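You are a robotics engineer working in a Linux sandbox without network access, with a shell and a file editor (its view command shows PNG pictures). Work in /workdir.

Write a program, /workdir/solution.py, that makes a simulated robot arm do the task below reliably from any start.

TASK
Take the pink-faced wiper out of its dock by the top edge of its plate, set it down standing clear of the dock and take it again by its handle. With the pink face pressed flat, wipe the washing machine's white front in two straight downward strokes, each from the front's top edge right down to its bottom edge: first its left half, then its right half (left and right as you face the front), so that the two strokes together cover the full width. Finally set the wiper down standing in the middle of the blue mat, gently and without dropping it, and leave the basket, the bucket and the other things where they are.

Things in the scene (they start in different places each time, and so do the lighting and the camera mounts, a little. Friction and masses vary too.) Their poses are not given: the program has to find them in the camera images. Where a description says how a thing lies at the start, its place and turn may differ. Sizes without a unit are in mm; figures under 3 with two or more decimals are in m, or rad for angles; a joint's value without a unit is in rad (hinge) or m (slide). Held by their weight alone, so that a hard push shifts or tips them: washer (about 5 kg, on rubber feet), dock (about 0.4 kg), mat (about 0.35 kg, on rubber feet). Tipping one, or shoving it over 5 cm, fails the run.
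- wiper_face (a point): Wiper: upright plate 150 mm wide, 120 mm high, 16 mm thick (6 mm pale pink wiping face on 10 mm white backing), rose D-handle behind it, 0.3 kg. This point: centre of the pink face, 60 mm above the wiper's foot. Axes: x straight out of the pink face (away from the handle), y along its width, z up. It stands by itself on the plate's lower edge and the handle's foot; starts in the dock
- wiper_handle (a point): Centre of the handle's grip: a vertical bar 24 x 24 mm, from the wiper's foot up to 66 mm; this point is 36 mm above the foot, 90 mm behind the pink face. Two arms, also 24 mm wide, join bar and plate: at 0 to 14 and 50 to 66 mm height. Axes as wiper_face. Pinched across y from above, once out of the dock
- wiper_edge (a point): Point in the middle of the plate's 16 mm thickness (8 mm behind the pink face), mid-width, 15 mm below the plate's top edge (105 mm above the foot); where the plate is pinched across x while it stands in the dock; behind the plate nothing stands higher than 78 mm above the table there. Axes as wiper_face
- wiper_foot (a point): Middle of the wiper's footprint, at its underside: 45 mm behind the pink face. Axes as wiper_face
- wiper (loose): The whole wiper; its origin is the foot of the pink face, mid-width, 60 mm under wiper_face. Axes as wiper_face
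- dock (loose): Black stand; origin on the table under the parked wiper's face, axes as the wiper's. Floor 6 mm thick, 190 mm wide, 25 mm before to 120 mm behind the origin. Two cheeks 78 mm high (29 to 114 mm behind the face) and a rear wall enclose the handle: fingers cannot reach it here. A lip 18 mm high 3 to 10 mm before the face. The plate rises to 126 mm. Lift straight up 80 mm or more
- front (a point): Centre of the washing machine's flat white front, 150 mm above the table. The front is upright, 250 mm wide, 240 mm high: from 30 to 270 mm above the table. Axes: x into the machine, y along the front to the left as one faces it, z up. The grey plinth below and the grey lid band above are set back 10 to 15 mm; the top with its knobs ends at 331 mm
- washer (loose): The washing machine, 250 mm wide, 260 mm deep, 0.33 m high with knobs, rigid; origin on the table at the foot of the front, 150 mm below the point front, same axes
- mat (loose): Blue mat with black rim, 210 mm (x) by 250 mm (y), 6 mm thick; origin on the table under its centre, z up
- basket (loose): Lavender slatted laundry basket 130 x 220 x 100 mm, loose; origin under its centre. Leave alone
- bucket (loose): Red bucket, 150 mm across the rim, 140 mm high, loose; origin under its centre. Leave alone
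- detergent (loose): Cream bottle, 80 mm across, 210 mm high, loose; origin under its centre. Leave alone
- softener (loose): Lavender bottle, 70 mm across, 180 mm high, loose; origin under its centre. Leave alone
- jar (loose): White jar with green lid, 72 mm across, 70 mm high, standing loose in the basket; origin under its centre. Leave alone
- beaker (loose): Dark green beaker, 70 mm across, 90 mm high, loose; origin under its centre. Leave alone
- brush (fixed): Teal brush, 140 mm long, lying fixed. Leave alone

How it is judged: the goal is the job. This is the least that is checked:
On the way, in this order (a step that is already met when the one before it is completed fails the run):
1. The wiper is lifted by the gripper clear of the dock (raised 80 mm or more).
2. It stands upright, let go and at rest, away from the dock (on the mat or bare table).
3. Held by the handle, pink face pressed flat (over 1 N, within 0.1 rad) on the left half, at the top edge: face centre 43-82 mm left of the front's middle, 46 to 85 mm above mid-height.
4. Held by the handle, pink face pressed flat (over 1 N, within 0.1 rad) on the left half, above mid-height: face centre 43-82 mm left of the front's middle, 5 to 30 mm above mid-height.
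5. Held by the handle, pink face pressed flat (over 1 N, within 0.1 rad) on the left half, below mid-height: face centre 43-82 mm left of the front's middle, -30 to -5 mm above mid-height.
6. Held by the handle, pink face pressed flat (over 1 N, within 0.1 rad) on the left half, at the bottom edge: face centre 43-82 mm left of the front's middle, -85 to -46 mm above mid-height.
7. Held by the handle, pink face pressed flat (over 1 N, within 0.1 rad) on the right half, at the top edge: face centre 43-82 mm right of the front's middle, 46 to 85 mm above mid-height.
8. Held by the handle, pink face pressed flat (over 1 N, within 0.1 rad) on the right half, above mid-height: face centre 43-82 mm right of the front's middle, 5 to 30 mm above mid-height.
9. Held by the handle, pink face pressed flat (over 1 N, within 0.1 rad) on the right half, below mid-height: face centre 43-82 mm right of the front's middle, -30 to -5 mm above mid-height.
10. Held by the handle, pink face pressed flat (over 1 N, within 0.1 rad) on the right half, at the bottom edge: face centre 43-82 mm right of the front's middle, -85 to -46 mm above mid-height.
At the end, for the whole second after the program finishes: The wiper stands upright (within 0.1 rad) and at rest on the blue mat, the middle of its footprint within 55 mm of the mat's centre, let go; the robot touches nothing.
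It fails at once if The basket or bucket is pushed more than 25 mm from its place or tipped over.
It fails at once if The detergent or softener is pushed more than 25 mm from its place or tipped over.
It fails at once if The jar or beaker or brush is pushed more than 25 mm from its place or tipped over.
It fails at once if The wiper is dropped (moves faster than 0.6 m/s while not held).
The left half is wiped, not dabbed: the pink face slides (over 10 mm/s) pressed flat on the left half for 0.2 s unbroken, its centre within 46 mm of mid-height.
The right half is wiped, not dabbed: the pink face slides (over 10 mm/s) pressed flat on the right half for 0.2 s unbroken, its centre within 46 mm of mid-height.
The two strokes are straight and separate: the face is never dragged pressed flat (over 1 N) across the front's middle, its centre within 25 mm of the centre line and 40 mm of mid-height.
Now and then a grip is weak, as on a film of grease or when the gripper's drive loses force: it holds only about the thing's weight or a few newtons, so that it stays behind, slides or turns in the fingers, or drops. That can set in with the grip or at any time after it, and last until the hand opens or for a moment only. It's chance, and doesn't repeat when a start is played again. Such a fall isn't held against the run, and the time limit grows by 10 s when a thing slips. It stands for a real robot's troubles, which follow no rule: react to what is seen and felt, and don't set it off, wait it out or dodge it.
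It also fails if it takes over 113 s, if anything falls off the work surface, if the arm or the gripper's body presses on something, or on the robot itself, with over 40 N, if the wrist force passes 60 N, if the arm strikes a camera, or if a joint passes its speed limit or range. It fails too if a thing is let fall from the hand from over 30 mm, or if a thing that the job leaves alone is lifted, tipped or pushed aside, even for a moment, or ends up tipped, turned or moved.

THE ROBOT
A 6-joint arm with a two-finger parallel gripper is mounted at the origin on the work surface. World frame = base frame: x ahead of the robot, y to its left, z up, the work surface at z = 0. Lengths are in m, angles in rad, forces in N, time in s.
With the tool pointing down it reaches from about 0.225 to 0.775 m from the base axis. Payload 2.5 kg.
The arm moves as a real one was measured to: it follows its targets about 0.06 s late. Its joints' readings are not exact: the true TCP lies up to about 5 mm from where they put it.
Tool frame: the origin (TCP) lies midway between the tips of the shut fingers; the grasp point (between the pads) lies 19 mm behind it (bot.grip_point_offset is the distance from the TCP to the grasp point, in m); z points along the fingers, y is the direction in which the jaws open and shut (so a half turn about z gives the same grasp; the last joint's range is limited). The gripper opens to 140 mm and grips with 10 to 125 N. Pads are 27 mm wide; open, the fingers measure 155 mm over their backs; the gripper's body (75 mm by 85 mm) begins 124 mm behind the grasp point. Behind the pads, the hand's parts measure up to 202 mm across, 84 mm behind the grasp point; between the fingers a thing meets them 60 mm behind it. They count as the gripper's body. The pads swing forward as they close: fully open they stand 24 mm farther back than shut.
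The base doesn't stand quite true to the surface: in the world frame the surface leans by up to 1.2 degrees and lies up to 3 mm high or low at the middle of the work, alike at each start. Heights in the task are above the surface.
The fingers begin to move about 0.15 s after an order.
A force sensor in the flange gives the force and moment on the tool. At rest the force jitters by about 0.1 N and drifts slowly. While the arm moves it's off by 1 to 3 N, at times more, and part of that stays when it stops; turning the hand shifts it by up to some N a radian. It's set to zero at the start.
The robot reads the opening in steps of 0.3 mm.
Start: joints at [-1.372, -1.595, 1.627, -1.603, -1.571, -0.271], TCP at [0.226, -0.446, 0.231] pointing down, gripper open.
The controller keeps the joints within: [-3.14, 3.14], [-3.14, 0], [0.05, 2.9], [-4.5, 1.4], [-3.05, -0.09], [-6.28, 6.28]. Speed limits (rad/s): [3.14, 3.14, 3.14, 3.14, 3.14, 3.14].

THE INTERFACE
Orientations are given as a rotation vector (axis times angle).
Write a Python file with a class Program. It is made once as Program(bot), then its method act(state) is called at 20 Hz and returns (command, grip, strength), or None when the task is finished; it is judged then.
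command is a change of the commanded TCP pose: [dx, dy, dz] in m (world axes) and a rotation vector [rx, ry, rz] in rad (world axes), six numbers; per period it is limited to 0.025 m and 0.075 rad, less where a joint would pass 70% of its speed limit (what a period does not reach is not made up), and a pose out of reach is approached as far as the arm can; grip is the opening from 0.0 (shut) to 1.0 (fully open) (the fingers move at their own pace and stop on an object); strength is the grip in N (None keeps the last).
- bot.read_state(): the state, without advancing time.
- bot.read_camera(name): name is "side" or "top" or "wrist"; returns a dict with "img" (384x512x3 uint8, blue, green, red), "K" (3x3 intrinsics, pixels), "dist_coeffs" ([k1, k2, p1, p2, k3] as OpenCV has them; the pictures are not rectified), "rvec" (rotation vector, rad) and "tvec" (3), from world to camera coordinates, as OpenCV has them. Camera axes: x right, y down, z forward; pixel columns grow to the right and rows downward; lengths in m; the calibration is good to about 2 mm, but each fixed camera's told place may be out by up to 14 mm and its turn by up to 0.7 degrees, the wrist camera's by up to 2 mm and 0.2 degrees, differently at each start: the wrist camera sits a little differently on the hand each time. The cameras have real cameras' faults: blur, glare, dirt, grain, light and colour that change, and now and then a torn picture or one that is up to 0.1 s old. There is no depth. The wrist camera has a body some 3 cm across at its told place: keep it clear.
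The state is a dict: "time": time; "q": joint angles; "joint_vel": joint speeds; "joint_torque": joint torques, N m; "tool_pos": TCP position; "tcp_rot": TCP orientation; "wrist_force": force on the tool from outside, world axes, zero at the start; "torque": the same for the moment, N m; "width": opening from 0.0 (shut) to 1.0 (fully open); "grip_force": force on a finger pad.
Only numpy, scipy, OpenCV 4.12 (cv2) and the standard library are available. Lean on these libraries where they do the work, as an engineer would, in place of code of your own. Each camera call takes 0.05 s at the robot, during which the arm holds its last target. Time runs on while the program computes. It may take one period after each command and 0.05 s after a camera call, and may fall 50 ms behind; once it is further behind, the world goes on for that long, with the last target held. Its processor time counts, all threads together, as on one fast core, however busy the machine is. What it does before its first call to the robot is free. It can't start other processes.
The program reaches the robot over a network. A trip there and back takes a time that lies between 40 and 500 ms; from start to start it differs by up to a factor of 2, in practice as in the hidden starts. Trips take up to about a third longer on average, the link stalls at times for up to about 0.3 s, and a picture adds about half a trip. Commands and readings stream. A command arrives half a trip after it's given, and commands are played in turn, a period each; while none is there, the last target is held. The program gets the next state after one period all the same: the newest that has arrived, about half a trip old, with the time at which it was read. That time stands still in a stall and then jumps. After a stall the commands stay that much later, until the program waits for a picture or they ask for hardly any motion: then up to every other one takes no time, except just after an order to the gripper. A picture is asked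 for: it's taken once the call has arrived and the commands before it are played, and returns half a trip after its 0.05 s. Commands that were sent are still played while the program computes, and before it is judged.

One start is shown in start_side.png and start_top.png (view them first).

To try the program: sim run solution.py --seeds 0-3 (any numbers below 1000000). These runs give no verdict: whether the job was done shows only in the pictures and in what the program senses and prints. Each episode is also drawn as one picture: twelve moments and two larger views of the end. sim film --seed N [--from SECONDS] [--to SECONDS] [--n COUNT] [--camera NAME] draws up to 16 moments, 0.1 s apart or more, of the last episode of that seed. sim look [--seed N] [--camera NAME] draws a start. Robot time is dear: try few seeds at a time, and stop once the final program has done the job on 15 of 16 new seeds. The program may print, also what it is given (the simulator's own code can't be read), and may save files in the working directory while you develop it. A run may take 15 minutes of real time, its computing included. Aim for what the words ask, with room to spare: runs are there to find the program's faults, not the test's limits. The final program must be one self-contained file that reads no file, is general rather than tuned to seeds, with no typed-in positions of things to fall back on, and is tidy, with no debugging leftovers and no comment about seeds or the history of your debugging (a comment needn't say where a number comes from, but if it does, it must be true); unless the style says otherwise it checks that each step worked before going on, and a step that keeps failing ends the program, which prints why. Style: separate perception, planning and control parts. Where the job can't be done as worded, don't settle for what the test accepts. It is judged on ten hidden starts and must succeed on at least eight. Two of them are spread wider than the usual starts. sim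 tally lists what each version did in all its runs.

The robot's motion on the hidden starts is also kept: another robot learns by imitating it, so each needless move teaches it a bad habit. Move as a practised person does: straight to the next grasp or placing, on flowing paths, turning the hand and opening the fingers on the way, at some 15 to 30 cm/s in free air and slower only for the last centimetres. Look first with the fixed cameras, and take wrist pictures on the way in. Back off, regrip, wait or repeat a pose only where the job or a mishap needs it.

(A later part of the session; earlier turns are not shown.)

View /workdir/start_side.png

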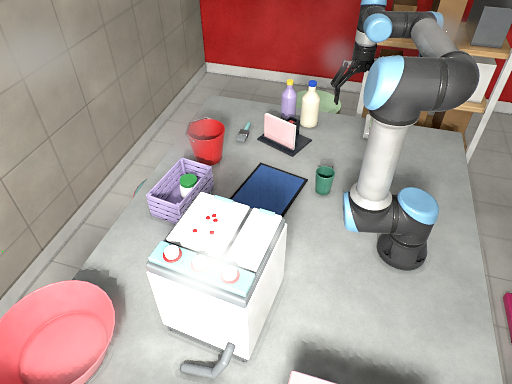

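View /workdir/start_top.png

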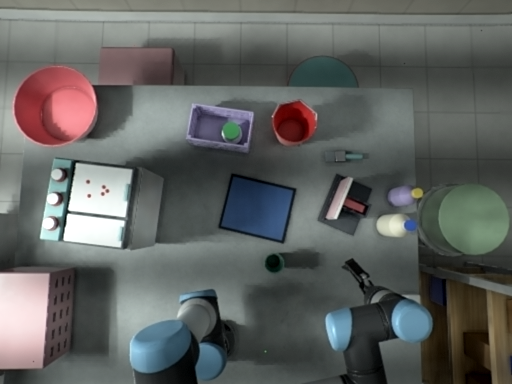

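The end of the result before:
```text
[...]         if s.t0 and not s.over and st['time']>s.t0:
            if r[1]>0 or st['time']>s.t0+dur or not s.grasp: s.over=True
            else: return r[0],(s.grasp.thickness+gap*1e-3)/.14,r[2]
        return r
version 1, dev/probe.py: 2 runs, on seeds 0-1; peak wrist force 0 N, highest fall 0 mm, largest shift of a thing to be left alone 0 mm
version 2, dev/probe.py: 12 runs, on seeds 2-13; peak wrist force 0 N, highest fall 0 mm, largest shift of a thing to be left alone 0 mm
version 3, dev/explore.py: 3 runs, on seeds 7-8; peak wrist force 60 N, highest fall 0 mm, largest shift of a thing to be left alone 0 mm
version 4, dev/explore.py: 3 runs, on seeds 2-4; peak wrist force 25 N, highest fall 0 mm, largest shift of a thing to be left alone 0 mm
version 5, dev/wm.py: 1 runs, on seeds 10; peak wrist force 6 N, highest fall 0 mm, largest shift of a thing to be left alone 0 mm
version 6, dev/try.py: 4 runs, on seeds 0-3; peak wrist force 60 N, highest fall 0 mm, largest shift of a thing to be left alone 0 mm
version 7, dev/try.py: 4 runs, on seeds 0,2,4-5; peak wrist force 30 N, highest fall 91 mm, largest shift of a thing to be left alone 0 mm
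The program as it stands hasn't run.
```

```bash
cd /workdir && sed -n '/^class Program/,$p' solution.py
```

```text
class Program:
    MAX_MISHAPS = 8
    STANDOFF = 0.036  # the wiper comes no nearer to the front or the mat before its place in the fingers is checked
    DOCK_LIFT = 0.10

    def __init__(self, bot):
        self.arm = Arm(bot)
        self.scene = self.planner = None
        self.wiper = None  # its pose in the world when last seen or let go
        self.grasp = self.held = None  # while it is held: the grasp, and its pose in the tool frame
        self.leave = np.zeros(3)  # the straight move that takes the hand clear before it goes elsewhere
        self.halves = [1, -1]  # still to wipe: left, right
        self.front_depth = None  # where the front was felt, relative to where it was seen
        self.undocked = self.lost = self.just_seen = self.distrusted = False
        self.script = self.run()

    def act(self, state):
        if state["time"] >= self.arm.state["time"]:
            self.arm.state = state
        try:
            return next(self.script, None)
        except Failure as reason:
            print("Giving up:", reason)
            return None

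    def run(self):
        self.look_around()
        step = self.next_step
        for _ in range(self.MAX_MISHAPS + 1):
            try:
                while self.halves or self.grasp or not (self.just_seen and self.planner.put_away(self.wiper)):
                    yield from step()
                    step = self.next_step
                print("Done: both halves wiped, the wiper stands on the mat.")
                return
            except Mishap as reason:
                print(f"At {self.arm.state['time']:.1f} s: {reason}.")
                step = self.take_stock
        raise Failure("too many mishaps")

    def next_step(self):
        if self.lost:
            return self.find_wiper()
        if self.grasp is None:
            return self.pick_up()
        if self.halves and self.fit_to_wipe():
            return self.wipe(self.halves[0])
        return self.set_down()

    # ---- looking

    def look_around(self):
        for _ in range(3):
            found = survey([View(name, self.arm.bot.read_camera(name)) for name in ("top", "side")])
            if found:
                self.scene, self.planner = found[0], Planner(*found)
                self.wiper = self.scene.pose("dock") @ frame((0, 0, FLOOR))
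                return
        raise Failure("the fixed cameras do not show the washer, the docked wiper and the mat")

    def fixed_views(self):
        """Fresh pictures from the fixed cameras, without what the robot and the washer hide."""
        centres, radii, _ = robot_spheres(self.arm.target[None], self.arm.opening)
        top, side = (self.scene.corrected(View(name, self.arm.bot.read_camera(name))).behind_spheres(centres[0], radii)
                     for name in ("top", "side"))
        return [top, side.behind(WASHER, self.scene.pose("washer"))]

    def check_wiper(self):
        """Measure the lying wiper with the wrist camera, and what else that shows of the dock or the mat."""
        for _ in range(2):
            view = yield from self.arm.look()
            if self.planner.in_dock(self.wiper):
                refine_scene(self.scene, view, "dock", DOCKED, (24, 12, 6, 3, 2))
                found = see_wiper_docked(view, self.scene.pose("dock"))
            else:
                found = see_wiper_lying([view], self.wiper)
            if found.support > TRUSTED and colour_match(view, found.pose) > 0.5:
                self.wiper, self.just_seen = found.pose, True
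                if self.halves and self.undocked:
                    refine_scene(self.scene, view.behind(WIPER, self.wiper), "mat", MAT, (8, 4, 2))
                return
        raise Mishap("the wiper is not where it was expected")

    def check_held(self):
        """Measure the wiper's place in the fingers."""
        for _ in range(2):
            view = yield from self.arm.look()
            if not self.arm.grips(self.grasp):
                raise Mishap("the wiper has left the fingers")
            found = see_wiper_held(view, self.arm.pose, self.held)
            if found.support > 0.35:
                self.held = found.pose
                return view.behind(WIPER, self.arm.pose @ self.held)
        raise Mishap("the wiper cannot be made out in the fingers")

    def find_wiper(self):
        """Look for the wiper where it was lost, and then wherever the fixed cameras suggest."""
        spot, surface = apply(self.wiper, WIPER_MIDDLE), self.scene.surface
        self.arm.opening = opening_for(BY_HANDLE)
        for attempt in range(4):
            yield from self.move(self.planner.lookout(self.arm.target, spot))
            view = yield from self.arm.look()
            found = see_wiper_docked(view, self.scene.pose("dock"))
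            if found.support < TRUSTED or not self.planner.in_dock(found.pose) or colour_match(view, found.pose) < 0.5:
                views = self.fixed_views()
                found = search_wiper([view] + views, around(spot, 0.15), surface)
            if found.support > TRUSTED:
                self.wiper, self.lost, self.just_seen = found.pose, False, self.planner.stands(found.pose)
                return
            spot = apply(search_wiper(views[::(-1) ** attempt], around(spot, 0.3), surface).pose, WIPER_MIDDLE)
        raise Failure("the wiper cannot be found")

    def take_stock(self):
        """After a mishap: see whether the wiper is still held, and how."""
        if self.grasp and self.arm.grips(self.grasp):
            yield from self.check_held()
            self.distrusted |= not self.arm.grips_firmly(self.grasp)
            wiper = self.arm.target @ self.held
            low = self.planner.height(wiper_corners(wiper)).min() < 0.075 and self.distrusted
            if self.planner.in_dock(wiper) or low:
                yield from self.lower()
        else:
            if self.grasp:
                self.wiper = self.arm.pose @ self.held
            self.grasp, self.lost, self.just_seen = None, True, False
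            self.leave = -self.arm.target[:3, 2] * np.clip(0.16 - self.arm.target[2, 3], 0, 0.1)

    # ---- moving

    def slipping(self):
        if not self.arm.grips(self.grasp):
            return "the wiper has left the fingers"
        if not (self.distrusted or self.arm.grips_firmly(self.grasp)):
            return "the grip has gone weak"
        return None

    def move(self, goal, arrive=(0, 0, 0)):
        start, leave, self.leave = self.arm.target, self.leave, np.zeros(3)
        wrist_angle = self.arm.state["q"][5]
        if self.grasp:
            leave = leave + self.planner.off_front(start @ self.held)
            path = self.planner.route(start, goal, leave, arrive, self.grasp.thickness, wrist_angle, held=self.held)
            yield from self.arm.follow(path.timed(0.25, 0.7), self.carrying)
        else:
            path = self.planner.route(start, goal, leave, arrive, self.arm.opening, wrist_angle,
                                      wiper=None if self.lost else self.wiper)
            yield from self.arm.follow(path.timed())

    def carrying(self):
        reason = self.slipping()
        self.undocked |= not reason and self.planner.height((self.arm.pose @ self.held)[:3, 3]) > FLOOR + self.DOCK_LIFT
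        return reason

    def pick_up(self):
        """Take the wiper: by the handle if it stands free, else so that it can be stood on the mat."""
        if self.undocked and self.planner.stands(self.wiper) and self.planner.can_take(self.wiper, BY_HANDLE):
            grasp = BY_HANDLE
        else:
            allowed = BY_EDGE if self.planner.in_dock(self.wiper) else GRASPS
            grasp = self.planner.choose_grasp(self.wiper, self.arm.target, bool(self.halves), allowed)
        self.arm.opening = opening_for(grasp)
        tool = self.wiper @ grasp.tool
        hover = backed_off(tool, HOVER)
        if not self.just_seen or norm(turn_between(self.arm.target, tool)) > 0.5:
            yield from self.move(hover)
            yield from self.check_wiper()
            if norm(turn_between(tool, self.wiper @ grasp.tool)) > 0.25 or (not self.halves and self.planner.put_away(self.wiper)):
                return
            tool = self.wiper @ grasp.tool
        self.just_seen = False
        yield from self.move(tool, arrive=-0.07 * tool[:3, 2])
        yield from self.arm.close(grasp)
        self.grasp, self.held, self.distrusted = grasp, inv(grasp.tool), False
        near_dock = norm((self.wiper - self.scene.pose("dock"))[:2, 3]) < 0.15
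        self.leave = self.scene.surface[:3, 2] * (self.DOCK_LIFT if near_dock or not self.undocked else 0.012)

    def fit_to_wipe(self):
        change = inv(BY_HANDLE.tool @ self.held)
        return (self.undocked and self.grasp is BY_HANDLE and not self.distrusted
                and -0.25 < turn_between(np.eye(4), change)[1] < 0.1
                and norm(apply(change, (-0.09, 0, 0.036)) - (-0.09, 0, 0.036)) < 0.012)

    def wipe(self, side):
        planner, arm = self.planner, self.arm
        yield from self.move(planner.on_front(side, planner.STROKE_TOP, -self.STANDOFF) @ inv(self.held))
        yield from self.check_held()
        if not self.fit_to_wipe():
            return
        washer = self.scene.pose("washer")
        depth, doubt = (0.0, 0.007) if self.front_depth is None else (self.front_depth, 0.0035)
        goal = planner.on_front(side, planner.STROKE_TOP, depth) @ inv(self.held)
        try:
            bias = yield from arm.touch(goal, washer[:3, 0], doubt, 0.014, 0.002, self.slipping)
            if bias is None:
                raise Mishap("the face found nothing to press on")
            self.front_depth = yield from stroke(arm, washer, self.held, bias, planner.STROKE_BOTTOM, self.slipping)
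        except Mishap:
            # The front keeps a loosely held wiper from swinging down, so it is brought down along it.
            self.distrusted = True
            drop = apply(inv(washer) @ arm.target, self.held[:3, 3])[2] - 0.06
            if arm.grips(self.grasp) and drop > 0:
                goal = shifted(arm.target, washer[:3, :3] @ (-0.003, 0, -drop))
                yield from arm.follow(Path.straight(arm.target, goal).timed(0.12, 0.5), self.slipping)
            raise
        self.halves.pop(0)

    def set_down(self):
        """Carry the wiper to the middle of the mat and put it down."""
        place = self.planner.choose_place(self.arm.target, self.held, bool(self.halves))
        above = shifted(place @ inv(self.held), self.STANDOFF * UP)
        yield from self.move(above, arrive=0.005 * UP * (self.arm.target[2, 3] + self.leave[2] > above[2, 3] + 0.02))
        view = yield from self.check_held()
        refine_scene(self.scene, view, "mat", MAT, (14, 8, 4, 2))
        yield from self.lower(self.scene.pose("mat")[:3, 3])

    def lower(self, centre=None):
        """Bring the wiper down until it is felt to rest, over centre or where it is, and let go."""
        planner, arm, normal = self.planner, self.arm, self.scene.surface[:3, 2]
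        goal = planner.landing(arm.target, self.held, centre)
        if norm(turn_between(arm.target, goal)) > 0.12:
            yield from arm.follow(planner.roll(arm.target, goal, self.held), self.slipping)
            yield from self.check_held()
            goal = planner.landing(arm.target, self.held, centre, most_turn=0.15)
        # If the wiper has slid less than it seemed to, or gives way in the fingers, it comes to rest lower.
        beyond = np.clip(planner.gap(goal @ inv(self.grasp.tool)), 0, 0.03) + 0.008
        yield from arm.touch(goal, -normal, 0.0045, beyond, 0.0015, self.slipping)
        arm.opening = opening_for(self.grasp)
        yield arm.command(shifted(arm.target, normal * max((arm.pose - arm.target)[:3, 3] @ normal, 0)))
        yield from arm.hold(4)
        self.wiper = planner.settled(arm.target @ self.held)
        self.leave = -arm.target[:3, 2] * (0.045 if self.grasp.thickness < 0.02 else 0.06)
        self.grasp, self.just_seen = None, False
```

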